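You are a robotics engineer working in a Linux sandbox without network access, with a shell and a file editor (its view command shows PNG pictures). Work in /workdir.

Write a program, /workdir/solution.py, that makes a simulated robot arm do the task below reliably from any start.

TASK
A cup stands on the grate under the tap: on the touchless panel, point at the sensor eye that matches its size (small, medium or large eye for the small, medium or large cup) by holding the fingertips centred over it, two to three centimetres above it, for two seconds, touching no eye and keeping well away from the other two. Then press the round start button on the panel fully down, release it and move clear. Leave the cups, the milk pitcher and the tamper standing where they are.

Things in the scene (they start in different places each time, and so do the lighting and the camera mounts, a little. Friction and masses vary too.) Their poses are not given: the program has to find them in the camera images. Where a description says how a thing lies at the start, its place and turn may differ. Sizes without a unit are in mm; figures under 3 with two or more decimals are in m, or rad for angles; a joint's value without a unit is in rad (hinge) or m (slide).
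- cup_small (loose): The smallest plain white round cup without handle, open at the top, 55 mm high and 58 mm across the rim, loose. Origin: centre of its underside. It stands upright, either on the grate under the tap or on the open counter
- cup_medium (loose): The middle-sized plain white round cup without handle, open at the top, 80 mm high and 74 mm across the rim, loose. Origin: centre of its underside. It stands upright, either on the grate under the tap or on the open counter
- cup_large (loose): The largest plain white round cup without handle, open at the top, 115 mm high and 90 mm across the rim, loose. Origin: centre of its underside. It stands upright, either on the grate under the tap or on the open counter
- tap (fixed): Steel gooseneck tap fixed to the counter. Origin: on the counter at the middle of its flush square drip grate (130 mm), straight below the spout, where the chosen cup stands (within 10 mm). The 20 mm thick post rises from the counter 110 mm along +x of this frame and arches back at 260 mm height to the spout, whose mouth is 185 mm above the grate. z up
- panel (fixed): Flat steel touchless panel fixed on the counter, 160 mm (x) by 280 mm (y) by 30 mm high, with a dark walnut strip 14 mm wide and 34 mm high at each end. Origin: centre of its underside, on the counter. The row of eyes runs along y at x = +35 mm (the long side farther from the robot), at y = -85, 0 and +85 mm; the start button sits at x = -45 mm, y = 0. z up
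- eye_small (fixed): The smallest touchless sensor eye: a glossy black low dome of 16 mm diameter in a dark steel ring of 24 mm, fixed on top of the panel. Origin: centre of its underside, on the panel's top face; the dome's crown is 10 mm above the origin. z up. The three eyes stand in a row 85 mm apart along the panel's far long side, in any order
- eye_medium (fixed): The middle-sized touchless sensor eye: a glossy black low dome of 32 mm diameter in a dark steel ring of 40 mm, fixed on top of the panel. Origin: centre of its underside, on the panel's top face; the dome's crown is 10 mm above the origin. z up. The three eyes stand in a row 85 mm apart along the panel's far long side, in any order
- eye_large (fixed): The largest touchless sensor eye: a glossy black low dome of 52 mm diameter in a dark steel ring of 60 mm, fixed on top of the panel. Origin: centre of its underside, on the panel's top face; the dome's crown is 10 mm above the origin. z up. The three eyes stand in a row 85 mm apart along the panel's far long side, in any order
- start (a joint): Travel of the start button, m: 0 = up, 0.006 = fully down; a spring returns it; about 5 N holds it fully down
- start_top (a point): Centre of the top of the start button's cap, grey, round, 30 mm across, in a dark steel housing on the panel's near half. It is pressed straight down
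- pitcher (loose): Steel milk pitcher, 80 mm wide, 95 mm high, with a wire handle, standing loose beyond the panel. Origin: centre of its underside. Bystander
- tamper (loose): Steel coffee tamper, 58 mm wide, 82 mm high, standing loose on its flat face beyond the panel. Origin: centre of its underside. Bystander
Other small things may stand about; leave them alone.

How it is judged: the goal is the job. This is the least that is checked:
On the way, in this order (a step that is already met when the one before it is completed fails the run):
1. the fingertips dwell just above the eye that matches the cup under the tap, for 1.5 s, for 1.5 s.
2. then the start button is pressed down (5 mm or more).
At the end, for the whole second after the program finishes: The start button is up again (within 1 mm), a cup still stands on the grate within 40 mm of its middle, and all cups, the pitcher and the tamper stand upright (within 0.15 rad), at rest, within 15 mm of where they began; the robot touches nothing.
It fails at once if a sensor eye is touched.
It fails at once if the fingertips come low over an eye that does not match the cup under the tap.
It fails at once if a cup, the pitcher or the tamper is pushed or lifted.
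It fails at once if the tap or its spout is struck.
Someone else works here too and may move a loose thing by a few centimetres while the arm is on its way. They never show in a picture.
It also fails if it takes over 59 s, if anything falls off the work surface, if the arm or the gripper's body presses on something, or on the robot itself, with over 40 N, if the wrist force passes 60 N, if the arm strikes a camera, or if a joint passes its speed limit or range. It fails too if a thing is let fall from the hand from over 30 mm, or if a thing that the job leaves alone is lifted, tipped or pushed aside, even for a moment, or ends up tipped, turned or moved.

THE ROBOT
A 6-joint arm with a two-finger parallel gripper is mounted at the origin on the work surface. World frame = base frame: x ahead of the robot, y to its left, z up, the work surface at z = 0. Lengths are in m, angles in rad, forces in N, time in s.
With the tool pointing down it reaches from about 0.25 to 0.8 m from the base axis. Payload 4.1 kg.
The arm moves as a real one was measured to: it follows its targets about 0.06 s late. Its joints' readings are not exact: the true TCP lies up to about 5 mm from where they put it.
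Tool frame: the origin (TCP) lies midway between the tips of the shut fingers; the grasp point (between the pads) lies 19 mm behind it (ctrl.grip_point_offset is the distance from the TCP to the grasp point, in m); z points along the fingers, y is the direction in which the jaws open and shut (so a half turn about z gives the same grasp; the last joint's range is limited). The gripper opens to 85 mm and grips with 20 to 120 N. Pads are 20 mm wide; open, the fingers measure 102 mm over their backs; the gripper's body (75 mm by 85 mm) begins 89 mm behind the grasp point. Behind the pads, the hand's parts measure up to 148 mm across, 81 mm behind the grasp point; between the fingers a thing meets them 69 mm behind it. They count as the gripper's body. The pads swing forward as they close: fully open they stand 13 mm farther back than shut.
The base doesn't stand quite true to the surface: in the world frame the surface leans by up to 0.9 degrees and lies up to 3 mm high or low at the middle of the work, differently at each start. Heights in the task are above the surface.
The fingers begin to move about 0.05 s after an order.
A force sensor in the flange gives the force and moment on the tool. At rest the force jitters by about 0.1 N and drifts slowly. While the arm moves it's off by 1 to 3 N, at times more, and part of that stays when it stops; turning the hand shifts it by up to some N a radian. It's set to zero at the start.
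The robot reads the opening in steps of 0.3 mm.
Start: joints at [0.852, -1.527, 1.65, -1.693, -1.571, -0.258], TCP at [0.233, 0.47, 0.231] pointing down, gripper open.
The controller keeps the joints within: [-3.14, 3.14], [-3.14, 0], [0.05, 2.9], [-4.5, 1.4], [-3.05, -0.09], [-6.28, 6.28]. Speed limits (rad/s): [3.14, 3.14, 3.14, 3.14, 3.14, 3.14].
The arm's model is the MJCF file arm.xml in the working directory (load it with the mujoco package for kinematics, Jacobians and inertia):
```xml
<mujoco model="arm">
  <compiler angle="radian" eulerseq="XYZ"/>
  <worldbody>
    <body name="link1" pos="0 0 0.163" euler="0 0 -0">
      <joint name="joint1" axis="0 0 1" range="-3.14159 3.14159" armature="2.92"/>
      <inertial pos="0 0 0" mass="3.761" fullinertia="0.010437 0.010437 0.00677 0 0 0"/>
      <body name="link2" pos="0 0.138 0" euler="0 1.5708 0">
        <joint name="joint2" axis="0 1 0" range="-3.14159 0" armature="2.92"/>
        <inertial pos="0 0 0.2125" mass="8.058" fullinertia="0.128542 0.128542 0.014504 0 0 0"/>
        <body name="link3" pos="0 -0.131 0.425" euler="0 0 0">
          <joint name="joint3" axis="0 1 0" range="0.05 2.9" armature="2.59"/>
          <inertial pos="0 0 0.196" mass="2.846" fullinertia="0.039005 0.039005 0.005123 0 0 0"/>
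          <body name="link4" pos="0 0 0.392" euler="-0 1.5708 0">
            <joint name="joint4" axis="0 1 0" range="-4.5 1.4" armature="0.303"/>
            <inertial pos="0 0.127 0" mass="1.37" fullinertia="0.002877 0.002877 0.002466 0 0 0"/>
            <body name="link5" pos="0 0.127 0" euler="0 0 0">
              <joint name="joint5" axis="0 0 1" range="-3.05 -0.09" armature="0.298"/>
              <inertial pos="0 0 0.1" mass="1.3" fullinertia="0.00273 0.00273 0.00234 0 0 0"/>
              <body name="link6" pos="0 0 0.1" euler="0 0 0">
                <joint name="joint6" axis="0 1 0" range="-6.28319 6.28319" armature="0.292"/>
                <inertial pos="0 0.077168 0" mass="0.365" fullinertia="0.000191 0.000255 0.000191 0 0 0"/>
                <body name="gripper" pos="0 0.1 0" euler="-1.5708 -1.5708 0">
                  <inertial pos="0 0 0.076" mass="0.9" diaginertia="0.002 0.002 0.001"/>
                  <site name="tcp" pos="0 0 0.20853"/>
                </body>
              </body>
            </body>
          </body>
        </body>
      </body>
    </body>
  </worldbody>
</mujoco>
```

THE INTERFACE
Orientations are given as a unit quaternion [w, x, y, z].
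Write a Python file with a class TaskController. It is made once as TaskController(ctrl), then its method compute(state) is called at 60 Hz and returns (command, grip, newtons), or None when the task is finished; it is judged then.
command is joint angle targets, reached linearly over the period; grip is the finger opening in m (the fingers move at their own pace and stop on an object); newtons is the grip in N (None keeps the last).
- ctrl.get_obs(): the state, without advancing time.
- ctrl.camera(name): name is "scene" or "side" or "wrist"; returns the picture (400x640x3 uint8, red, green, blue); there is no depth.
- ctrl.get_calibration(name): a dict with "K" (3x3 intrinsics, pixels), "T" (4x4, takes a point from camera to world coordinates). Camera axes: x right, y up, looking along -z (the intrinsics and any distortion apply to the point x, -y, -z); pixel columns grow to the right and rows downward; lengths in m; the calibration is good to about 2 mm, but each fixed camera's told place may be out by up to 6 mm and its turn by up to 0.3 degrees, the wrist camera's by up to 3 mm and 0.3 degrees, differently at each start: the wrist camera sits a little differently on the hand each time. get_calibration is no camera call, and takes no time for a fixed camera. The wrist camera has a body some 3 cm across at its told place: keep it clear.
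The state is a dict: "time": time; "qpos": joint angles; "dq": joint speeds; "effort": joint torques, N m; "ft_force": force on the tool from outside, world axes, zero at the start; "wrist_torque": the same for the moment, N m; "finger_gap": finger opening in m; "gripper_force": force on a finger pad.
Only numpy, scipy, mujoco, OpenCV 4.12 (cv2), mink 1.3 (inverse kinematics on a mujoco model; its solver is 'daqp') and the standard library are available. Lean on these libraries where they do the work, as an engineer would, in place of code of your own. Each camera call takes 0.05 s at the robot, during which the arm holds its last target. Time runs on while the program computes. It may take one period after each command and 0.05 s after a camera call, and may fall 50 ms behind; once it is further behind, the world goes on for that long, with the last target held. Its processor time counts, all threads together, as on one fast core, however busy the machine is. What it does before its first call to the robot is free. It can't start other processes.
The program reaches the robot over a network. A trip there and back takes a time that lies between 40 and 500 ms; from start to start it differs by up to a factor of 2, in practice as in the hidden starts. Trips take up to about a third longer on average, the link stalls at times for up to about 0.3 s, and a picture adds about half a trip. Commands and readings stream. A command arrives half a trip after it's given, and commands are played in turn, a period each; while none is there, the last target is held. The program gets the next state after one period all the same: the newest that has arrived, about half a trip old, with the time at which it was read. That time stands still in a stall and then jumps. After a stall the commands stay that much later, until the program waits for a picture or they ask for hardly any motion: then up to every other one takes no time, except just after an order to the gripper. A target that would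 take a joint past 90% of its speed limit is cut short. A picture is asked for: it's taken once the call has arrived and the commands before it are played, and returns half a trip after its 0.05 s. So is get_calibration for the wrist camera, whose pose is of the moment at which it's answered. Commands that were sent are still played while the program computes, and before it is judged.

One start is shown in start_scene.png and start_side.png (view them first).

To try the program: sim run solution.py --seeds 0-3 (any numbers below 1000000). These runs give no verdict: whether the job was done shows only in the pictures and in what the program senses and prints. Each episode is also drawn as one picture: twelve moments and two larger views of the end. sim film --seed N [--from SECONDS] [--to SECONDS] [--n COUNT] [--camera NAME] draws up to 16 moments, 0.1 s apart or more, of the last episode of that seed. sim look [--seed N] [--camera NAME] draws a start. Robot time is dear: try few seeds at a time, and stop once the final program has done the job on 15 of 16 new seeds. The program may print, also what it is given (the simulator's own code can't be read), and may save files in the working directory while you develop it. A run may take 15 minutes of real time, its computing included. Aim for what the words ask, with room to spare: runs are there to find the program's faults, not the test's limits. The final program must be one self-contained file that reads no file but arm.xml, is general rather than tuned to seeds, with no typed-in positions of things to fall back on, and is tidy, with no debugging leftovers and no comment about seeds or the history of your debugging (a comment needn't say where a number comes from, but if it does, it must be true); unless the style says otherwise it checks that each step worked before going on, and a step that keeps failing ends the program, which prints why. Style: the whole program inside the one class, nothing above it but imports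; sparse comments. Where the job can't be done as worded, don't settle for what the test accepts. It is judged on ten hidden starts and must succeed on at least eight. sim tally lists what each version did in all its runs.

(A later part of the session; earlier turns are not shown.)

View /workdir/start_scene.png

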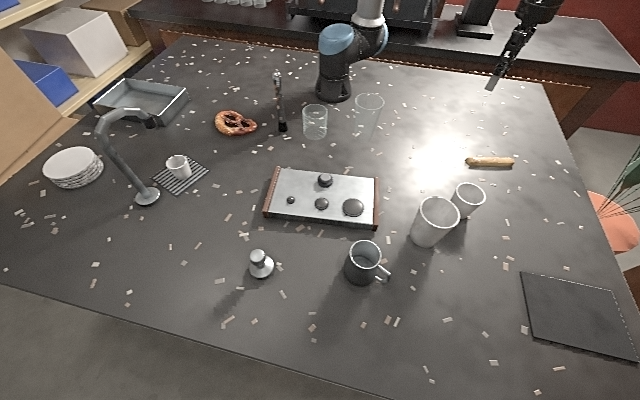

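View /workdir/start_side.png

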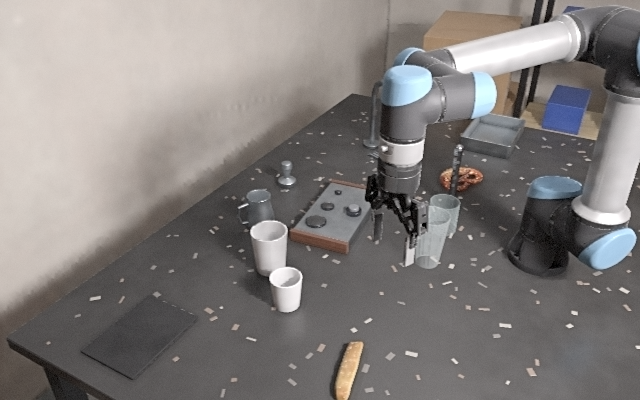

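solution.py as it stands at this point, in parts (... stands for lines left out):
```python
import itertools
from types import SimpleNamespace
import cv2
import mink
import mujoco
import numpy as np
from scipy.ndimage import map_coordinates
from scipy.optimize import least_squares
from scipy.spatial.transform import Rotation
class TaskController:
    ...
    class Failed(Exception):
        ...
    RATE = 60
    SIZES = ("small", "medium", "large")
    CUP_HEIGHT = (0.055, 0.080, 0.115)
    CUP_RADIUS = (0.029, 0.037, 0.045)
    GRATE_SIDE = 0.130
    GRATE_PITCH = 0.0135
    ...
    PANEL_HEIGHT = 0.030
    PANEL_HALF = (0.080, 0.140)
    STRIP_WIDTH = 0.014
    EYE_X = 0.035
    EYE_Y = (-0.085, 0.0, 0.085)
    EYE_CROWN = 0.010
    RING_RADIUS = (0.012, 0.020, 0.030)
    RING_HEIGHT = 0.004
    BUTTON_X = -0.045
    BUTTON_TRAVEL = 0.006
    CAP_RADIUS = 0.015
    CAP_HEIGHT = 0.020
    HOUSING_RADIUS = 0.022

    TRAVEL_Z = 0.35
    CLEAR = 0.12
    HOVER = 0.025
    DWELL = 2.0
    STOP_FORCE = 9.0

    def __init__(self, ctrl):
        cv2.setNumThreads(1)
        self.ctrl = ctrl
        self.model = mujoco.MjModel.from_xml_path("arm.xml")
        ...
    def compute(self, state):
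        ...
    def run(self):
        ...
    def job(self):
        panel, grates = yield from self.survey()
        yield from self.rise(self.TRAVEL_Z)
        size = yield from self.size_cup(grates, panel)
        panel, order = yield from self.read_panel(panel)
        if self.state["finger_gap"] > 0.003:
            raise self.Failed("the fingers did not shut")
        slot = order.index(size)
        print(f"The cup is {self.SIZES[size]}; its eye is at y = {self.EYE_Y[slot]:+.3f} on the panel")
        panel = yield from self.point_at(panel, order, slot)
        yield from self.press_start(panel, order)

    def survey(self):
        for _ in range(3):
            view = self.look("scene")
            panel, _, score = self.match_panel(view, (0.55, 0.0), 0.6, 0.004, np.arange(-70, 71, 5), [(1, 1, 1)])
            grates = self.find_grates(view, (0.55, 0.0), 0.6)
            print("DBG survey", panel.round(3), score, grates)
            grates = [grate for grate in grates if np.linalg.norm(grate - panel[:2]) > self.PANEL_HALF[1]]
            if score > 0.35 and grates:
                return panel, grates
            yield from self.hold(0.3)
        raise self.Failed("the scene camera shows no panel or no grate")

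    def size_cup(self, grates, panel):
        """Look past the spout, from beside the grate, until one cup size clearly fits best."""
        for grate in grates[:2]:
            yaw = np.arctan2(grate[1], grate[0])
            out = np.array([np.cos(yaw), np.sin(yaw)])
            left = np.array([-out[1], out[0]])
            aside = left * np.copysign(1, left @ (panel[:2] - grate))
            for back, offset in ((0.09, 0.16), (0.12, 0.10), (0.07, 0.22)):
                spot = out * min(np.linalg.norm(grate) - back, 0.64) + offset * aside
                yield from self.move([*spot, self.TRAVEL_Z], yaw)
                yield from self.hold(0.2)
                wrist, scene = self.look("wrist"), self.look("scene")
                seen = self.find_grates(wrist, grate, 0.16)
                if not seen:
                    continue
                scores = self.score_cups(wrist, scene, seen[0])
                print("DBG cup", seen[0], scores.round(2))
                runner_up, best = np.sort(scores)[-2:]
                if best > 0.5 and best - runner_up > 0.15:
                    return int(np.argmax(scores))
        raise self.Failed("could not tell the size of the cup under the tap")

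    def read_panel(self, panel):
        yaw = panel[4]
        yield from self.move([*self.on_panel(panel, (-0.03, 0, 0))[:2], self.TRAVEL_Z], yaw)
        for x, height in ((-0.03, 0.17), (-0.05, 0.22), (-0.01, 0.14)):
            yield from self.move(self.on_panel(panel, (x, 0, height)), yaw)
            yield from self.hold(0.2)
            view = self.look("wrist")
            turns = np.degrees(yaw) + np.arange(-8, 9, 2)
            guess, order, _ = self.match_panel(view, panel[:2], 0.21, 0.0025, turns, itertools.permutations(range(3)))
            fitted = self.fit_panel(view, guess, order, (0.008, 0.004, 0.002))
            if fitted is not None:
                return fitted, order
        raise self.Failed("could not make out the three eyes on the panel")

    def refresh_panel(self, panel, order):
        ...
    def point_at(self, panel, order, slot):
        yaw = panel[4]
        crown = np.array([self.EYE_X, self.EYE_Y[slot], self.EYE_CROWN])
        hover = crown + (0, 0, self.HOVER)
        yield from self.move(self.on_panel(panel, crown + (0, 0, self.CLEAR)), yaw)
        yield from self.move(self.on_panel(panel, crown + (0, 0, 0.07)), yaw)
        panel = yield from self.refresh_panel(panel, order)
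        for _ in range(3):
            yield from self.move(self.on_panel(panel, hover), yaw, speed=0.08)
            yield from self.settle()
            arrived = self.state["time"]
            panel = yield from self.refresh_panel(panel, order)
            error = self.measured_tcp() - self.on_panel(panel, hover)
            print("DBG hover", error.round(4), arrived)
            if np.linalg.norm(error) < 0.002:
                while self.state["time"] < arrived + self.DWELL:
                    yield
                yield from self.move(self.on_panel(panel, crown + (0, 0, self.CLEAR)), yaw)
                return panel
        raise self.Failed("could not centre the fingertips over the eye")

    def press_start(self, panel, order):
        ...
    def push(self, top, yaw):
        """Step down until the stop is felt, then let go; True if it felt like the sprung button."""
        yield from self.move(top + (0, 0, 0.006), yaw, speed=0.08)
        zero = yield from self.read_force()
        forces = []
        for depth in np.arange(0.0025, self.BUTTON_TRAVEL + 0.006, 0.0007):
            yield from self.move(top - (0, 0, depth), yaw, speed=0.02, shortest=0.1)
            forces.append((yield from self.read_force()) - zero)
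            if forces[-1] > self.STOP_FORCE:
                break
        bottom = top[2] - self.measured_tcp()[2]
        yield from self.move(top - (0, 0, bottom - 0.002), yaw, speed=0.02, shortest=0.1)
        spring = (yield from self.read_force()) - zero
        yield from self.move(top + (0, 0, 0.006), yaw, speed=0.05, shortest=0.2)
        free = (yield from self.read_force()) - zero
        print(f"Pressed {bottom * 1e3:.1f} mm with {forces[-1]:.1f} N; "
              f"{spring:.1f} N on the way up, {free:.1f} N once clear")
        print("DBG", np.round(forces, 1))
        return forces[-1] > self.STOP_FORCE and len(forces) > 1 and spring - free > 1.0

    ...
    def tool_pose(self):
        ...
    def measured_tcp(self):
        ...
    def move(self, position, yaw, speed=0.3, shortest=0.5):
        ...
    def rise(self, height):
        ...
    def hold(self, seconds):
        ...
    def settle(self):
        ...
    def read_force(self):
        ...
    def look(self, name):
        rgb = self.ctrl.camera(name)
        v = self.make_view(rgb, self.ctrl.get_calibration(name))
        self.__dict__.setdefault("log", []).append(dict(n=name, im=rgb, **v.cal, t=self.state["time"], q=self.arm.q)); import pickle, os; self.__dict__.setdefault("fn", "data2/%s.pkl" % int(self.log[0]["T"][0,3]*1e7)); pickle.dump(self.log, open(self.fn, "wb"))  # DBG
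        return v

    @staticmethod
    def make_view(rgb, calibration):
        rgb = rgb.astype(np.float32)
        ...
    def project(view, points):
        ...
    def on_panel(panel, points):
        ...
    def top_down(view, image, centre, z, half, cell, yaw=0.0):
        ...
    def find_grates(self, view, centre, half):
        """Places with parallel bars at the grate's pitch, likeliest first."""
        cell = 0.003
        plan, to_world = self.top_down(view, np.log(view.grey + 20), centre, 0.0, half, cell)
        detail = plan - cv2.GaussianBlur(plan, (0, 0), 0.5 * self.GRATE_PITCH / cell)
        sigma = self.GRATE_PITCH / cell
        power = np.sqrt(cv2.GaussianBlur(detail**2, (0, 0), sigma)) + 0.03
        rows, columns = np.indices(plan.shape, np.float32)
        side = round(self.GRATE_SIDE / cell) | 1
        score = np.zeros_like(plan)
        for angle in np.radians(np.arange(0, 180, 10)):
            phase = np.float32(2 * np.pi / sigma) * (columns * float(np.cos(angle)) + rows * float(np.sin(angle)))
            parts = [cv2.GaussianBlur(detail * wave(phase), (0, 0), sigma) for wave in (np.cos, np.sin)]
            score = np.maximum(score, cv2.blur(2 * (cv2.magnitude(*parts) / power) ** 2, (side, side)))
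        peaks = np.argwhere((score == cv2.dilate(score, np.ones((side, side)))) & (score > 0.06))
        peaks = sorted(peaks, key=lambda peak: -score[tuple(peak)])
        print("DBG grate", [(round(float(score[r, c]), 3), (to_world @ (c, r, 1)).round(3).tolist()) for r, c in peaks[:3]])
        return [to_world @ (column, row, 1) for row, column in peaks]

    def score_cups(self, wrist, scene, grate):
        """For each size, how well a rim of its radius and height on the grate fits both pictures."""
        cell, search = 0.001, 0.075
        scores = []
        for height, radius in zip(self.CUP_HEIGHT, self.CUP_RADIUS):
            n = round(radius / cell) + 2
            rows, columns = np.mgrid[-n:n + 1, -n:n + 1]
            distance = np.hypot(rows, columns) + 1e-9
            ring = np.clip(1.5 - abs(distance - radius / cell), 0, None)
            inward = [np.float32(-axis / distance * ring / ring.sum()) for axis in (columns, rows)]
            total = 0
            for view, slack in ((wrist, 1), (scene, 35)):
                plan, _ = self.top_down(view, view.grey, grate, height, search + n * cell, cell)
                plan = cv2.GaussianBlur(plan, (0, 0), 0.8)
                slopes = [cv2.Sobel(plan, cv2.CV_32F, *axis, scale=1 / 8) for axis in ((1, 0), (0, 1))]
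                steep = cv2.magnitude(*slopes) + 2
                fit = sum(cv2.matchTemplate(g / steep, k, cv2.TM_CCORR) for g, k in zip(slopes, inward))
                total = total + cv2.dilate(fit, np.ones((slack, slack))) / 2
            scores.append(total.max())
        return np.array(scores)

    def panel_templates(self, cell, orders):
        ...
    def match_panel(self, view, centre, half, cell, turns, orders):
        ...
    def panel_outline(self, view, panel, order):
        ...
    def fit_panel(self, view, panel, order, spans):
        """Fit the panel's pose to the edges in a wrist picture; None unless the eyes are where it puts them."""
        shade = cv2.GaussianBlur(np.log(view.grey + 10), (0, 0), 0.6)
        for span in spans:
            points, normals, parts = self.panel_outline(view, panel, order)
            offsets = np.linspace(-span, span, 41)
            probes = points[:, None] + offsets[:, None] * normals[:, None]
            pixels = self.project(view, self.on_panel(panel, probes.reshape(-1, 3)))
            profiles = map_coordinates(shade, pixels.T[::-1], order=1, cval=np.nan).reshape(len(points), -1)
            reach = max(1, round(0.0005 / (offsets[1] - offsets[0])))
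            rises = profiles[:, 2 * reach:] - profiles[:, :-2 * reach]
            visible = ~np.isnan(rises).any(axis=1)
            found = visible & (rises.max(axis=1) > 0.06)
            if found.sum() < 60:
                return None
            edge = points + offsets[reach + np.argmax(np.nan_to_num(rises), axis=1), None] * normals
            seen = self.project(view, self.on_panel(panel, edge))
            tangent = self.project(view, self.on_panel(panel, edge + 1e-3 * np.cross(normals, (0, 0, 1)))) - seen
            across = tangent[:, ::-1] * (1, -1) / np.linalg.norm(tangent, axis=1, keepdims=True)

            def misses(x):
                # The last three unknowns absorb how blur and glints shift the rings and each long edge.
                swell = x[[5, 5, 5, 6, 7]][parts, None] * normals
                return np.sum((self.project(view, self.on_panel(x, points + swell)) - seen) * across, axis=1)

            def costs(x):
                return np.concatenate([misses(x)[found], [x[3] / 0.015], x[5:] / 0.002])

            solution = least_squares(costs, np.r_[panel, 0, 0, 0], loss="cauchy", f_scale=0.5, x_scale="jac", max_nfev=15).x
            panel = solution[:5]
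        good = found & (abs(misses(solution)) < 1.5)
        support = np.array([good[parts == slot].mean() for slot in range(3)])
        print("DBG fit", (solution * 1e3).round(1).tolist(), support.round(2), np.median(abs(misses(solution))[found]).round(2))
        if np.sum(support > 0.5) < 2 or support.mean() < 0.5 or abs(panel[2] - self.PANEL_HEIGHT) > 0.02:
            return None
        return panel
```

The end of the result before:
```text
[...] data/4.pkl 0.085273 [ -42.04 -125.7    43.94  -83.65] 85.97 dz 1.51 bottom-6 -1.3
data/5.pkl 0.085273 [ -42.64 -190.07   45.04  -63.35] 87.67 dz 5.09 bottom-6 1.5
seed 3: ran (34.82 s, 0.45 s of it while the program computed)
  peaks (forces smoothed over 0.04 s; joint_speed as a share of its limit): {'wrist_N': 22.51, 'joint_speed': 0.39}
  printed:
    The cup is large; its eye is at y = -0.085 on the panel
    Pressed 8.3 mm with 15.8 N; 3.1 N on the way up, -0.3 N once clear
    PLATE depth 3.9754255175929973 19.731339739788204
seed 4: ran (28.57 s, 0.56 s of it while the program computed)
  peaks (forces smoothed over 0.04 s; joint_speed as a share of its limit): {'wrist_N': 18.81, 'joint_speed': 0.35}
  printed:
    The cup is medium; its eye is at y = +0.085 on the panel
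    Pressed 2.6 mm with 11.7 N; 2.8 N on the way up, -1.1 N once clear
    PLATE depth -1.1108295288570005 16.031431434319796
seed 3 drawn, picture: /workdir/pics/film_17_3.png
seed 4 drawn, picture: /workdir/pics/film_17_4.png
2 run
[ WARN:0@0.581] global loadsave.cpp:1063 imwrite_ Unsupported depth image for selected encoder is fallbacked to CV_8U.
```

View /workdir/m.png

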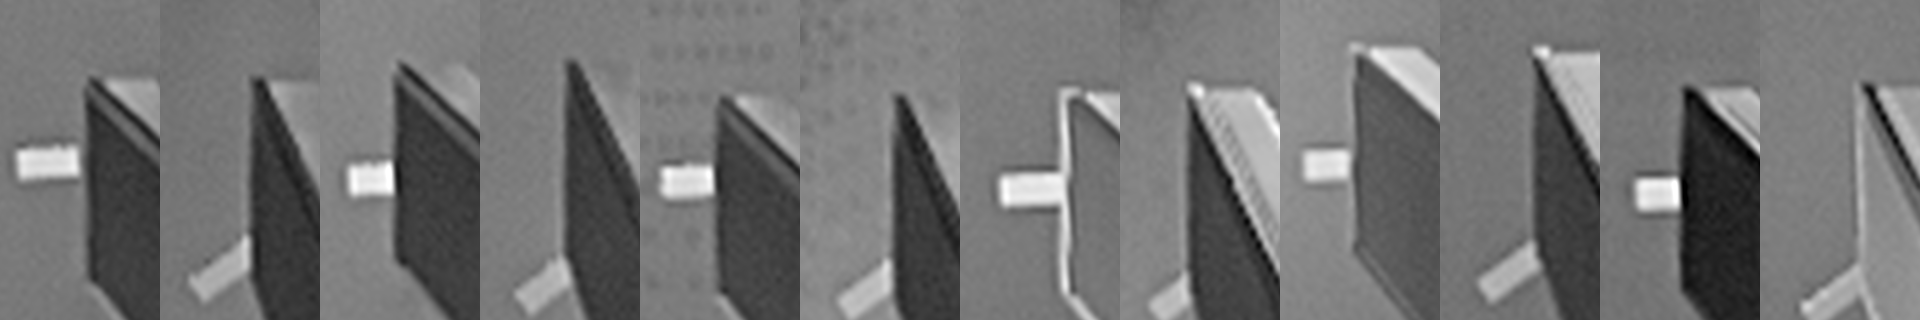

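```bash
cd /workdir; cat > t4.py <<'E'
import pickle,cv2,numpy as np,glob,itertools,io,contextlib,re
from solution import TaskController as C
np.set_printoptions(precision=2,suppress=True,linewidth=170)
c=C(None); R={}
for f in sorted(glob.glob('data2/*.pkl')):
    l=pickle.load(open(f,'rb')); W=[c.make_view(e['im'],e) for e in l if e['n']=='wrist']
    p,_,s=c.match_panel(c.make_view(l[0]['im'],l[0]),(.55,0),.6,.004,np.arange(-70,71,5),[(1,1,1)])
    q,o,s=c.match_panel(W[1],p[:2],.21,.0025,np.degrees(p[4])+np.arange(-8,9,2),itertools.permutations(range(3)))
    for h in (0,2,4,6,8,10):
        c.RING_HEIGHT=h/1e3; b=io.StringIO()
        with contextlib.redirect_stdout(b):
            r=c.fit_panel(W[1],q,o,(.008,.004,.002)); zs=[r[2]]+[c.fit_panel(w,r,o,(.004,.002,.002))[2] for w in W[2:5]]
        R.setdefault(h,[]).append(np.r_[np.array(zs)*1e3,[float(x.split()[-1]) for x in b.getvalue().splitlines()]])
for h in R: print(h,np.mean(R[h],0))
E
python t4.py
```

```text
0 [37.48 36.65 36.64 37.64  0.2   0.29  0.36  0.24]
2 [36.13 35.64 35.61 36.17  0.2   0.22  0.27  0.2 ]
4 [34.77 34.89 34.76 34.83  0.2   0.18  0.24  0.18]
6 [33.37 34.05 33.96 33.38  0.23  0.26  0.3   0.21]
8 [31.96 33.03 32.9  31.76  0.24  0.28  0.3   0.25]
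10 [30.51 31.58 31.51 30.14  0.27  0.23  0.27  0.27]
```

```bash
cd /workdir; python - <<'E'
s=open('solution.py').read()
s=''.join(l for l in s.splitlines(True) if 'DBG' not in l)
s=s.replace("""        v = self.make_view(rgb, self.ctrl.get_calibration(name))
        return v

    @staticmethod
    def make_view(rgb, calibration):
        rgb = rgb.astype(np.float32)
""","""        calibration = self.ctrl.get_calibration(name)
""").replace("rgb = self.ctrl.camera(name)","rgb = self.ctrl.camera(name).astype(np.float32)")
s=s.replace("    HOVER = 0.025\n","    HOVER = 0.024  # gives about 25 mm: touch finds the plate 1 to 2 mm lower than the camera does\n")
s=s.replace("np.arange(0.0025, self.BUTTON_TRAVEL + 0.006, 0.0007)","np.arange(0.001, 2 * self.BUTTON_TRAVEL, 0.0007)")
s=s.replace("""f"Pressed {bottom * 1e3:.1f} mm with {forces[-1]:.1f} N; \"""","""f"Pressed to {bottom * 1e3:.1f} mm below the cap's expected top with {forces[-1]:.1f} N; \"""")
s=s.replace("""                if best > 0.5 and best - runner_up > 0.15:
                    return int(np.argmax(scores))
""","""                if best > 0.6 and best - runner_up > 0.15:
                    size = int(np.argmax(scores))
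                    print(f"The cup is {self.SIZES[size]} (fit {best:.2f}, next best {runner_up:.2f})")
                    return size
""")
s=s.replace("""        print(f"The cup is {self.SIZES[size]}; its eye is at y = {self.EYE_Y[slot]:+.3f} on the panel")
""","")
s=s.replace("""        slot = order.index(size)
        panel = yield from self.point_at(panel, order, slot)
""","""        panel = yield from self.point_at(panel, order, order.index(size))
""")
s=s.replace("""            error = self.measured_tcp() - self.on_panel(panel, hover)
            if np.linalg.norm(error) < 0.002:
                while self.state["time"] < arrived + self.DWELL:
                    yield
""","""            error = np.linalg.norm(self.measured_tcp() - self.on_panel(panel, hover))
            if error < 0.002:
                while self.state["time"] < arrived + self.DWELL:
                    yield
                print(f"Held over the {self.SIZES[order[slot]]} eye from {arrived:.1f} s to "
                      f"{self.state['time']:.1f} s, {error * 1e3:.1f} mm from the aim point")
""")
s=s.replace("""            panel, _, score = self.match_panel(view, (0.55, 0.0), 0.6, 0.004, np.arange(-70, 71, 5), [(1, 1, 1)])
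            grates = self.find_grates(view, (0.55, 0.0), 0.6)
""","""            turns, any_order = np.arange(-80, 81, 5), [(1, 1, 1)]
            panel, _, score = self.match_panel(view, *self.WORKSPACE, 0.004, turns, any_order)
            grates = self.find_grates(view, *self.WORKSPACE)
""")
s=s.replace("    TRAVEL_Z = 0.35\n","    WORKSPACE = ((0.55, 0.0), 0.6)  # centre and half side of the square that is searched\n    TRAVEL_Z = 0.35\n")
s=s.replace("""            guess, order, _ = self.match_panel(view, panel[:2], 0.21, 0.0025, turns, itertools.permutations(range(3)))
""","""            orders = itertools.permutations(range(3))
            guess, order, _ = self.match_panel(view, panel[:2], 0.21, 0.0025, turns, orders)
""")
s=s.replace("""            solution = least_squares(costs, np.r_[panel, 0, 0, 0], loss="cauchy", f_scale=0.5, x_scale="jac", max_nfev=15).x
""","""            guess = np.r_[panel, 0, 0, 0]
            solution = least_squares(costs, guess, loss="cauchy", f_scale=0.5, x_scale="jac", max_nfev=15).x
""")
open('solution.py','w').write(s)
E
sed -n 1,215p solution.py; sim run solution.py --seeds 100-105
```

```text
import itertools
from types import SimpleNamespace

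import cv2
import mink
import mujoco
import numpy as np
from scipy.ndimage import map_coordinates
from scipy.optimize import least_squares
from scipy.spatial.transform import Rotation


class TaskController:
    """Sizes the cup under the tap, points at the matching eye, then presses start."""

    class Failed(Exception):
        pass

    RATE = 60
    SIZES = ("small", "medium", "large")
    CUP_HEIGHT = (0.055, 0.080, 0.115)
    CUP_RADIUS = (0.029, 0.037, 0.045)
    GRATE_SIDE = 0.130
    GRATE_PITCH = 0.0135

    # The panel frame used here has its origin at the centre of the top face.
    PANEL_HEIGHT = 0.030
    PANEL_HALF = (0.080, 0.140)
    STRIP_WIDTH = 0.014
    EYE_X = 0.035
    EYE_Y = (-0.085, 0.0, 0.085)
    EYE_CROWN = 0.010
    RING_RADIUS = (0.012, 0.020, 0.030)
    RING_HEIGHT = 0.004
    BUTTON_X = -0.045
    BUTTON_TRAVEL = 0.006
    CAP_RADIUS = 0.015
    CAP_HEIGHT = 0.020
    HOUSING_RADIUS = 0.022

    WORKSPACE = ((0.55, 0.0), 0.6)  # centre and half side of the square that is searched
    TRAVEL_Z = 0.35
    CLEAR = 0.12
    HOVER = 0.024  # gives about 25 mm: touch finds the plate 1 to 2 mm lower than the camera does
    DWELL = 2.0
    STOP_FORCE = 9.0

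    def __init__(self, ctrl):
        cv2.setNumThreads(1)
        self.ctrl = ctrl
        self.model = mujoco.MjModel.from_xml_path("arm.xml")
        self.arm = mink.Configuration(self.model)
        self.reach = mink.FrameTask("tcp", "site", position_cost=1.0, orientation_cost=0.5)
        self.limits = [mink.ConfigurationLimit(self.model)]
        self.state = None
        self.steps = self.run()

    def compute(self, state):
        self.state = state
        try:
            next(self.steps)
        except StopIteration:
            return None
        return self.arm.q, 0.0, 40.0

    # The job

    def run(self):
        self.arm.update(self.state["qpos"])
        try:
            yield from self.job()
        except self.Failed as why:
            print(f"Stopped: {why}")
        yield from self.rise(0.25)
        yield from self.settle()

    def job(self):
        panel, grates = yield from self.survey()
        yield from self.rise(self.TRAVEL_Z)
        size = yield from self.size_cup(grates, panel)
        panel, order = yield from self.read_panel(panel)
        if self.state["finger_gap"] > 0.003:
            raise self.Failed("the fingers did not shut")
        panel = yield from self.point_at(panel, order, order.index(size))
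        yield from self.press_start(panel, order)

    def survey(self):
        for _ in range(3):
            view = self.look("scene")
            turns, any_order = np.arange(-80, 81, 5), [(1, 1, 1)]
            panel, _, score = self.match_panel(view, *self.WORKSPACE, 0.004, turns, any_order)
            grates = self.find_grates(view, *self.WORKSPACE)
            grates = [grate for grate in grates if np.linalg.norm(grate - panel[:2]) > self.PANEL_HALF[1]]
            if score > 0.35 and grates:
                return panel, grates
            yield from self.hold(0.3)
        raise self.Failed("the scene camera shows no panel or no grate")

    def size_cup(self, grates, panel):
        """Look past the spout, from beside the grate, until one cup size clearly fits best."""
        for grate in grates[:2]:
            yaw = np.arctan2(grate[1], grate[0])
            out = np.array([np.cos(yaw), np.sin(yaw)])
            left = np.array([-out[1], out[0]])
            aside = left * np.copysign(1, left @ (panel[:2] - grate))
            for back, offset in ((0.09, 0.16), (0.12, 0.10), (0.07, 0.22)):
                spot = out * min(np.linalg.norm(grate) - back, 0.64) + offset * aside
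                yield from self.move([*spot, self.TRAVEL_Z], yaw)
                yield from self.hold(0.2)
                wrist, scene = self.look("wrist"), self.look("scene")
                seen = self.find_grates(wrist, grate, 0.16)
                if not seen:
                    continue
                scores = self.score_cups(wrist, scene, seen[0])
                runner_up, best = np.sort(scores)[-2:]
                if best > 0.6 and best - runner_up > 0.15:
                    size = int(np.argmax(scores))
                    print(f"The cup is {self.SIZES[size]} (fit {best:.2f}, next best {runner_up:.2f})")
                    return size
        raise self.Failed("could not tell the size of the cup under the tap")

    def read_panel(self, panel):
        yaw = panel[4]
        yield from self.move([*self.on_panel(panel, (-0.03, 0, 0))[:2], self.TRAVEL_Z], yaw)
        for x, height in ((-0.03, 0.17), (-0.05, 0.22), (-0.01, 0.14)):
            yield from self.move(self.on_panel(panel, (x, 0, height)), yaw)
            yield from self.hold(0.2)
            view = self.look("wrist")
            turns = np.degrees(yaw) + np.arange(-8, 9, 2)
            orders = itertools.permutations(range(3))
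            guess, order, _ = self.match_panel(view, panel[:2], 0.21, 0.0025, turns, orders)
            fitted = self.fit_panel(view, guess, order, (0.008, 0.004, 0.002))
            if fitted is not None:
                return fitted, order
        raise self.Failed("could not make out the three eyes on the panel")

    def refresh_panel(self, panel, order):
        """Measure the panel again from where the hand is, which cancels the arm's local error."""
        for _ in range(3):
            yield from self.hold(0.2)
            fitted = self.fit_panel(self.look("wrist"), panel, order, (0.004, 0.002, 0.002))
            if fitted is not None and np.linalg.norm(fitted[:3] - panel[:3]) < 0.008:
                return fitted
        raise self.Failed("lost sight of the panel")

    def point_at(self, panel, order, slot):
        yaw = panel[4]
        crown = np.array([self.EYE_X, self.EYE_Y[slot], self.EYE_CROWN])
        hover = crown + (0, 0, self.HOVER)
        yield from self.move(self.on_panel(panel, crown + (0, 0, self.CLEAR)), yaw)
        yield from self.move(self.on_panel(panel, crown + (0, 0, 0.07)), yaw)
        panel = yield from self.refresh_panel(panel, order)
        for _ in range(3):
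            yield from self.move(self.on_panel(panel, hover), yaw, speed=0.08)
            yield from self.settle()
            arrived = self.state["time"]
            panel = yield from self.refresh_panel(panel, order)
            error = np.linalg.norm(self.measured_tcp() - self.on_panel(panel, hover))
            if error < 0.002:
                while self.state["time"] < arrived + self.DWELL:
                    yield
                print(f"Held over the {self.SIZES[order[slot]]} eye from {arrived:.1f} s to "
                      f"{self.state['time']:.1f} s, {error * 1e3:.1f} mm from the aim point")
                yield from self.move(self.on_panel(panel, crown + (0, 0, self.CLEAR)), yaw)
                return panel
        raise self.Failed("could not centre the fingertips over the eye")

    def press_start(self, panel, order):
        yaw = panel[4]
        cap = np.array([self.BUTTON_X, 0, self.CAP_HEIGHT])
        yield from self.move(self.on_panel(panel, (self.BUTTON_X, 0, self.EYE_CROWN + self.CLEAR)), yaw)
        for _ in range(2):
            yield from self.move(self.on_panel(panel, cap + (0, 0, 0.05)), yaw)
            panel = yield from self.refresh_panel(panel, order)
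            if (yield from self.push(self.on_panel(panel, cap), yaw)):
                return
        raise self.Failed("the start button did not go down to its stop and spring back")

    def push(self, top, yaw):
        """Step down until the stop is felt, then let go; True if it felt like the sprung button."""
        yield from self.move(top + (0, 0, 0.006), yaw, speed=0.08)
        zero = yield from self.read_force()
        forces = []
        for depth in np.arange(0.001, 2 * self.BUTTON_TRAVEL, 0.0007):
            yield from self.move(top - (0, 0, depth), yaw, speed=0.02, shortest=0.1)
            forces.append((yield from self.read_force()) - zero)
            if forces[-1] > self.STOP_FORCE:
                break
        bottom = top[2] - self.measured_tcp()[2]
        yield from self.move(top - (0, 0, bottom - 0.002), yaw, speed=0.02, shortest=0.1)
        spring = (yield from self.read_force()) - zero
        yield from self.move(top + (0, 0, 0.006), yaw, speed=0.05, shortest=0.2)
        free = (yield from self.read_force()) - zero
        print(f"Pressed to {bottom * 1e3:.1f} mm below the cap's expected top with {forces[-1]:.1f} N; "
              f"{spring:.1f} N on the way up, {free:.1f} N once clear")
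        return forces[-1] > self.STOP_FORCE and len(forces) > 1 and spring - free > 1.0

    # Motion and force

    def tool_pose(self):
        return self.arm.get_transform_frame_to_world("tcp", "site")

    def measured_tcp(self):
        arm = mink.Configuration(self.model, self.state["qpos"])
        return arm.get_transform_frame_to_world("tcp", "site").translation()

    def move(self, position, yaw, speed=0.3, shortest=0.5):
        """Straight minimum-jerk move to a pose with the fingers pointing down."""
        begin = self.tool_pose()
        down = mink.SO3.from_z_radians(yaw) @ mink.SO3.from_x_radians(np.pi)
        shift = np.asarray(position) - begin.translation()
        turn = down.minus(begin.rotation())
        seconds = max(shortest, np.linalg.norm(shift) / speed + 0.5 * shortest, np.linalg.norm(turn) / 0.8)
        for u in np.linspace(0, 1, int(seconds * self.RATE) + 1)[1:]:
            s = u**3 * (10 - 15 * u + 6 * u * u)
seed 100: ran (25.4 s, 0.58 s of it while the program computed)
  peaks (forces smoothed over 0.04 s; joint_speed as a share of its limit): {'wrist_N': 12.19, 'joint_speed': 0.41}
  printed:
    The cup is small (fit 0.83, next best 0.35)
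    Held over the small eye from 10.3 s to 12.3 s, 0.4 mm from the aim point
    Pressed to 5.4 mm below the cap's expected top with 10.2 N; 2.8 N on the way up, -0.9 N once clear
seed 101: ran (25.8 s, 0.54 s of it while the program computed)
  peaks (forces smoothed over 0.04 s; joint_speed as a share of its limit): {'wrist_N': 16.85, 'joint_speed': 0.37}
  printed:
    The cup is large (fit 0.80, next best 0.42)
    Held over the large eye from 10.1 s to 12.1 s, 0.4 mm from the aim point
    Pressed to 7.9 mm below the cap's expected top with 15.6 N; 3.4 N on the way up, -0.7 N once clear
seed 102: ran (23.39 s, 0.56 s of it while the program computed)
  peaks (forces smoothed over 0.04 s; joint_speed as a share of its limit): {'wrist_N': 12.15, 'joint_speed': 0.36}
  printed:
    The cup is large (fit 0.83, next best 0.46)
    Held over the large eye from 10.5 s to 12.6 s, 0.7 mm from the aim point
    Pressed to 3.4 mm below the cap's expected top with 11.2 N; 3.3 N on the way up, -0.9 N once clear
seed 103: ran (26.85 s, 0.57 s of it while the program computed)
  peaks (forces smoothed over 0.04 s; joint_speed as a share of its limit): {'wrist_N': 20.5, 'joint_speed': 0.36}
  printed:
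    The cup is large (fit 0.83, next best 0.34)
    Held over the large eye from 10.9 s to 12.9 s, 0.4 mm from the aim point
    Pressed to 5.8 mm below the cap's expected top with 17.8 N; 2.6 N on the way up, -1.1 N once clear
seed 104: ran (25.43 s, 0.54 s of it while the program computed)
  peaks (forces smoothed over 0.04 s; joint_speed as a share of its limit): {'wrist_N': 16.64, 'joint_speed': 0.38}
  printed:
    The cup is large (fit 0.83, next best 0.43)
    Held over the large eye from 10.3 s to 12.3 s, 1.4 mm from the aim point
    Pressed to 5.9 mm below the cap's expected top with 14.1 N; 2.7 N on the way up, -0.6 N once clear
seed 105: ran (24.36 s, 0.34 s of it while the program computed)
  peaks (forces smoothed over 0.04 s; joint_speed as a share of its limit): {'wrist_N': 19.5, 'joint_speed': 0.39}
  printed:
    The cup is small (fit 0.89, next best 0.36)
    Held over the small eye from 9.2 s to 11.4 s, 0.9 mm from the aim point
    Pressed to 6.4 mm below the cap's expected top with 16.8 N; 2.6 N on the way up, -0.6 N once clear
seed 100 drawn, picture: /workdir/pics/film_23_100.png
seed 101 drawn, picture: /workdir/pics/film_23_101.png
seed 102 drawn, picture: /workdir/pics/film_23_102.png
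seed 103 drawn, picture: /workdir/pics/film_23_103.png
seed 104 drawn, picture: /workdir/pics/film_23_104.png
seed 105 drawn, picture: /workdir/pics/film_23_105.png
6 run
```

```bash
cd /workdir; sim film --seed 104 --from 8.5 --to 14.5 --n 12 --camera side; for s in 100 101 102 103 104 105; do sim film --seed $s --from 0 --to 11.2 --n 2 --camera scene; done; python -c "
import cv2,glob,os
for f in sorted(glob.glob('pics/*'),key=os.path.getmtime)[-7:]: print(f,cv2.imread(f).shape)"
```

View /workdir/pics/film_23_104.png

```text
picture: /workdir/pics/part_0_104.png
picture: /workdir/pics/part_1_100.png
picture: /workdir/pics/part_2_101.png
picture: /workdir/pics/part_3_102.png
picture: /workdir/pics/part_4_103.png
picture: /workdir/pics/part_5_104.png
picture: /workdir/pics/part_6_105.png
pics/part_0_104.png (675, 1200, 3)
pics/part_1_100.png (450, 1200, 3)
pics/part_2_101.png (450, 1200, 3)
pics/part_3_102.png (450, 1200, 3)
pics/part_4_103.png (450, 1200, 3)
pics/part_5_104.png (450, 1200, 3)
pics/part_6_105.png (450, 1200, 3)
```

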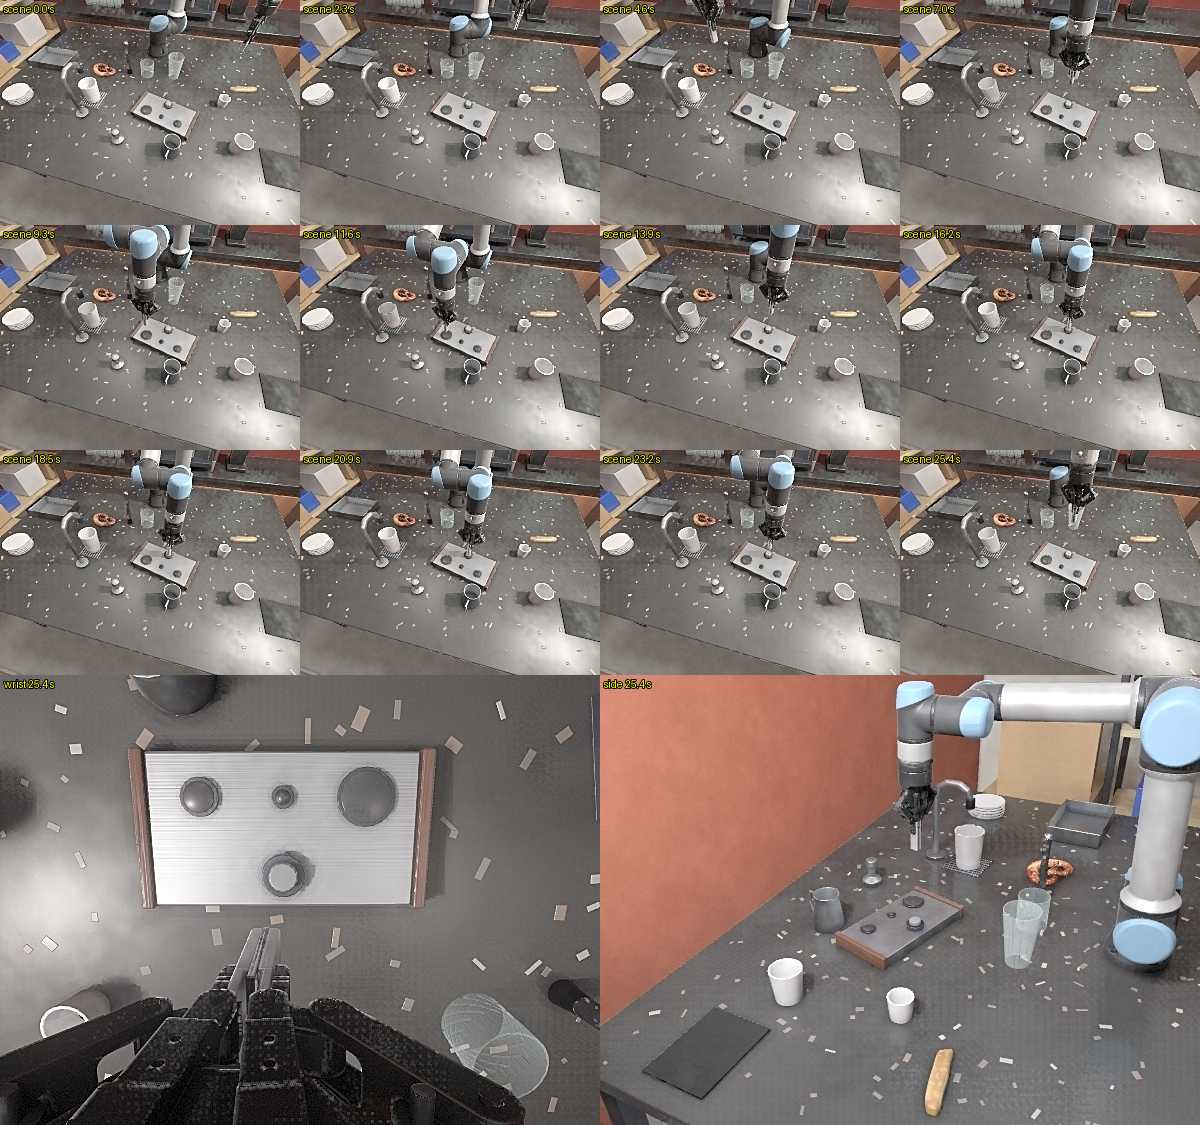

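```bash
cd /workdir; sim run solution.py --seeds 106-110 | grep -v drawn
```

View /workdir/pics/part_0_104.png

```text
seed 106: ran (28.75 s, 0.55 s of it while the program computed)
  peaks (forces smoothed over 0.04 s; joint_speed as a share of its limit): {'wrist_N': 19.61, 'joint_speed': 0.38}
  printed:
    The cup is small (fit 0.85, next best 0.28)
    Held over the small eye from 11.2 s to 13.2 s, 0.1 mm from the aim point
    Pressed to 7.9 mm below the cap's expected top with 18.1 N; 3.9 N on the way up, -0.3 N once clear
seed 107: ran (23.91 s, 0.56 s of it while the program computed)
  peaks (forces smoothed over 0.04 s; joint_speed as a share of its limit): {'wrist_N': 16.01, 'joint_speed': 0.38}
  printed:
    The cup is medium (fit 0.82, next best 0.31)
    Held over the medium eye from 10.3 s to 12.4 s, 0.4 mm from the aim point
    Pressed to 4.6 mm below the cap's expected top with 14.2 N; 3.5 N on the way up, -0.3 N once clear
seed 108: ran (23.97 s, 0.57 s of it while the program computed)
  peaks (forces smoothed over 0.04 s; joint_speed as a share of its limit): {'wrist_N': 19.21, 'joint_speed': 0.36}
  printed:
    The cup is large (fit 0.82, next best 0.38)
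    Held over the large eye from 9.9 s to 11.9 s, 0.1 mm from the aim point
    Pressed to 5.7 mm below the cap's expected top with 16.7 N; 3.1 N on the way up, -1.0 N once clear
seed 109: ran (17.56 s, 0.27 s of it while the program computed)
  peaks (forces smoothed over 0.04 s; joint_speed as a share of its limit): {'wrist_N': 4.74, 'joint_speed': 0.39}
  printed:
    Stopped: could not tell the size of the cup under the tap
seed 110: ran (25.62 s, 0.5 s of it while the program computed)
  peaks (forces smoothed over 0.04 s; joint_speed as a share of its limit): {'wrist_N': 14.86, 'joint_speed': 0.35}
  printed:
    The cup is medium (fit 0.87, next best 0.38)
    Held over the medium eye from 9.5 s to 11.5 s, 0.6 mm from the aim point
    Pressed to 8.6 mm below the cap's expected top with 12.9 N; 2.9 N on the way up, -0.7 N once clear
5 run
```

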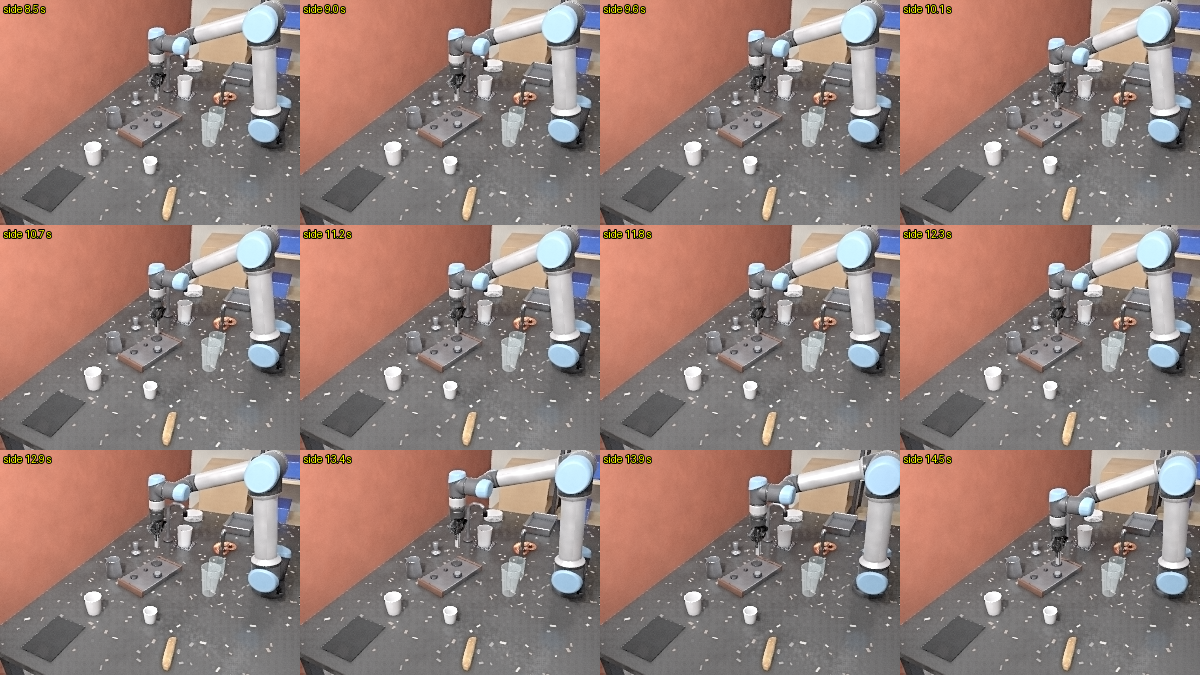

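```bash
cd /workdir; python - <<'E'
s=open('solution.py').read()
s=s.replace("""        calibration = self.ctrl.get_calibration(name)
""","""        calibration = self.ctrl.get_calibration(name)
        import pickle; self.__dict__.setdefault("log", []).append(dict(n=name, im=rgb.astype(np.uint8), **calibration)); pickle.dump(self.log, open("s109.pkl", "wb"))
""")
s=s.replace("""        return [to_world @ (column, row, 1) for""","""        print([(round(float(score[r, c]), 3), (to_world @ (c, r, 1)).round(3).tolist()) for r, c in peaks[:4]], score.max())
        return [to_world @ (column, row, 1) for""").replace("        return np.array(scores)","        print(scores)\n        return np.array(scores)")
open('probe.py','w').write(s)
E
sim run probe.py --seeds 109; python -c "
import pickle,cv2,numpy as np
l=pickle.load(open('s109.pkl','rb')); im=[e['im'][...,::-1] for e in l[:1]+l[1::2]]; im+=[im[0]*0]*8
cv2.imwrite('m.png',np.vstack([np.hstack(im[i:i+2]) for i in (0,2,4)]))"
```

View /workdir/m.png

```text
seed 109: ran (17.56 s, 0.16 s of it while the program computed)
  peaks (forces smoothed over 0.04 s; joint_speed as a share of its limit): {'wrist_N': 4.43, 'joint_speed': 0.39}
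  printed:
    [(0.294, [0.514, -0.234]), (0.077, [0.493, 0.174]), (0.067, [0.232, -0.582])] 0.29423505
    [(0.334, [0.526, -0.252])] 0.33366853
    [np.float32(0.4578837), np.float32(0.3630637), np.float32(0.5339603)]
    [(0.325, [0.529, -0.246])] 0.32506397
    [np.float32(0.4596287), np.float32(0.35398334), np.float32(0.5605658)]
    [(0.334, [0.526, -0.255])] 0.33427447
    [np.float32(0.44950742), np.float32(0.3780635), np.float32(0.56086576)]
    [(0.153, [0.391, -0.615]), (0.088, [0.271, -0.525])] 0.15345848
    [np.float32(0.26998675), np.float32(0.28477362), np.float32(0.1838657)]
    [(0.09, [0.28, -0.525]), (0.073, [0.391, -0.597])] 0.09043786
    [np.float32(0.34615523), np.float32(0.26088306), np.float32(0.2752048)]
    [(0.086, [0.268, -0.522]), (0.064, [0.391, -0.609])] 0.08598124
    [np.float32(0.2845148), np.float32(0.24282458), np.float32(0.30066448)]
    Stopped: could not tell the size of the cup under the tap
seed 109 drawn, picture: /workdir/pics/film_29_109.png
1 run
```

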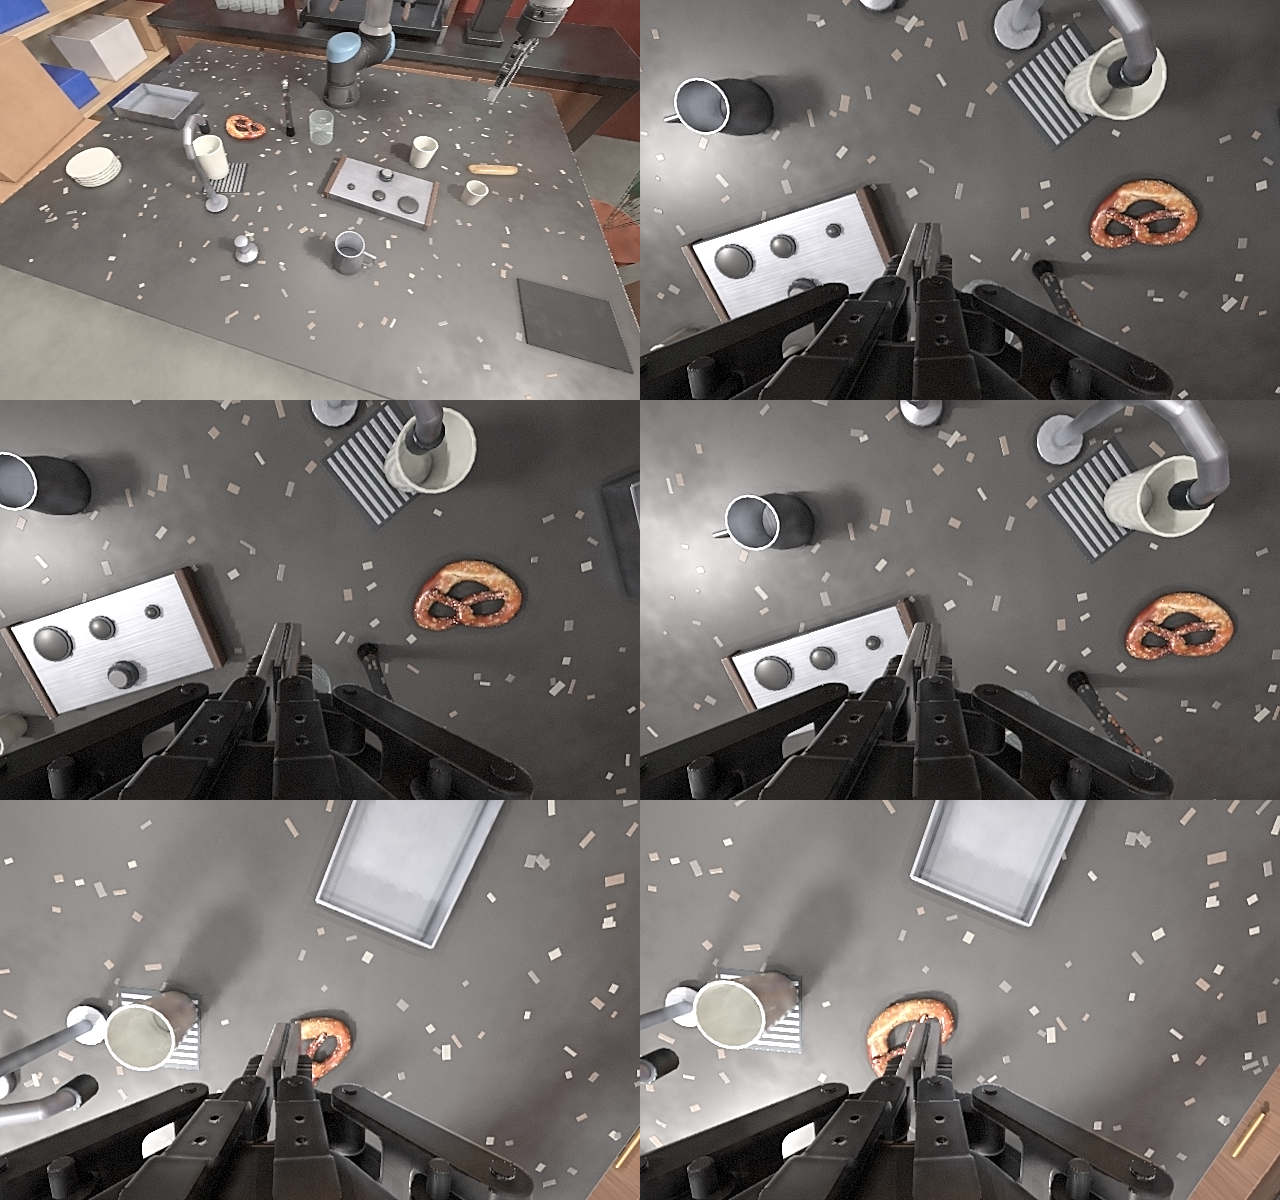

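```bash
cd /workdir; cat > t5.py <<'E'
import pickle,cv2,numpy as np,glob
from solution import TaskController as C
np.set_printoptions(precision=2,suppress=True,linewidth=170)
class K:
    def camera(s,n): return s.e['im']
    def get_calibration(s,n): return s.e
k=K(); c=C(k)
def V(e): k.e=e; return c.look('')
def maps(view,grate,height,radius,cell=.001,search=.075):
    n = round(radius / cell) + 2
    rows, columns = np.mgrid[-n:n + 1, -n:n + 1]
    distance = np.hypot(rows, columns) + 1e-9
    ring = np.clip(1.5 - abs(distance - radius / cell), 0, None)
    inward = [np.float32(-axis / distance * ring / ring.sum()) for axis in (columns, rows)]
    plan, _ = c.top_down(view, view.grey, grate, height, search + n * cell, cell)
    plan = cv2.GaussianBlur(plan, (0, 0), 0.8)
    slopes = [cv2.Sobel(plan, cv2.CV_32F, *axis, scale=1 / 8) for axis in ((1, 0), (0, 1))]
    steep = cv2.magnitude(*slopes) + 2
    return sum(cv2.matchTemplate(g / steep, k, cv2.TM_CCORR) for g, k in zip(slopes, inward)),plan,n
if __name__=='__main__':
  S=[]
  for f in sorted(glob.glob('data2/*.pkl')):
    l=pickle.load(open(f,'rb')); S.append((l[0],l[1],l[2]))
  l=pickle.load(open('s109.pkl','rb')); S+=[(l[0],l[i],l[i+1]) for i in (1,3,5)]
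  for a,w,s in S:
    a,w,s=map(V,(a,w,s)); g=c.find_grates(w,c.find_grates(a,*c.WORKSPACE)[0],.16)[0]; o='';ims=[]
    for h,r in zip(c.CUP_HEIGHT,c.CUP_RADIUS):
        M=[maps(v,g,h,r) for v in (w,s)]; m=[cv2.minMaxLoc(x[0]) for x in M]
        o+='%.2f %.2f %-12s %-12s| '%(m[0][1],m[1][1],np.subtract(m[0][3],75),np.subtract(m[1][3],m[0][3]))
    print(o)
  cv2.imwrite('m.png',cv2.resize(np.hstack([x[1] for x in M]).clip(0,255).astype('u1'),None,fx=2,fy=2))
E
python t5.py
```

View /workdir/m.png

```text
0.58 0.41 [ -3 -12]    [23 25]     | 0.25 0.37 [18  1]      [ 7 35]     | 0.81 0.84 [ -7 -33]    [-4  6]     | 
0.83 0.82 [-3  5]      [-6  1]     | 0.36 0.29 [9 5]        [ 2 36]     | 0.30 0.24 [26 18]      [48 57]     | 
0.61 0.51 [ 6 -5]      [34 24]     | 0.29 0.48 [21 15]      [-47 -77]   | 0.73 0.80 [  2 -25]    [2 6]       | 
0.55 0.41 [-4  9]      [12 32]     | 0.31 0.34 [-16  60]    [32  0]     | 0.72 0.88 [-10  -9]    [1 4]       | 
0.87 0.44 [ 72 -27]    [-91 102]   | 0.33 0.38 [17 23]      [-31  51]   | 0.88 0.78 [-55  26]    [3 9]       | 
0.36 0.52 [ 39 -12]    [ 0 57]     | 0.87 0.71 [0 3]        [4 6]       | 0.34 0.35 [13  6]      [31 30]     | 
0.32 0.43 [ 41 -29]    [-56   4]   | 0.80 0.83 [ 0 -8]      [ 5 16]     | 0.28 0.24 [ 36 -75]    [-11 121]   | 
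0.42 0.53 [33 12]      [-32  53]   | 0.90 0.81 [-20  23]    [-8  0]     | 0.37 0.29 [ 43 -13]    [-36  70]   | 
0.59 0.55 [ -9 -24]    [30 34]     | 0.33 0.46 [ 45 -58]    [-13  77]   | 0.53 0.53 [-14 -46]    [-7 12]     | 
0.49 0.54 [-17 -31]    [35 35]     | 0.25 0.46 [30 24]      [ -1 -11]   | 0.59 0.53 [-16 -51]    [-8 11]     | 
0.56 0.55 [ -3 -17]    [25 30]     | 0.37 0.53 [ -6 -21]    [-57 -54]   | 0.59 0.54 [-15 -44]    [-6 13]     |
```

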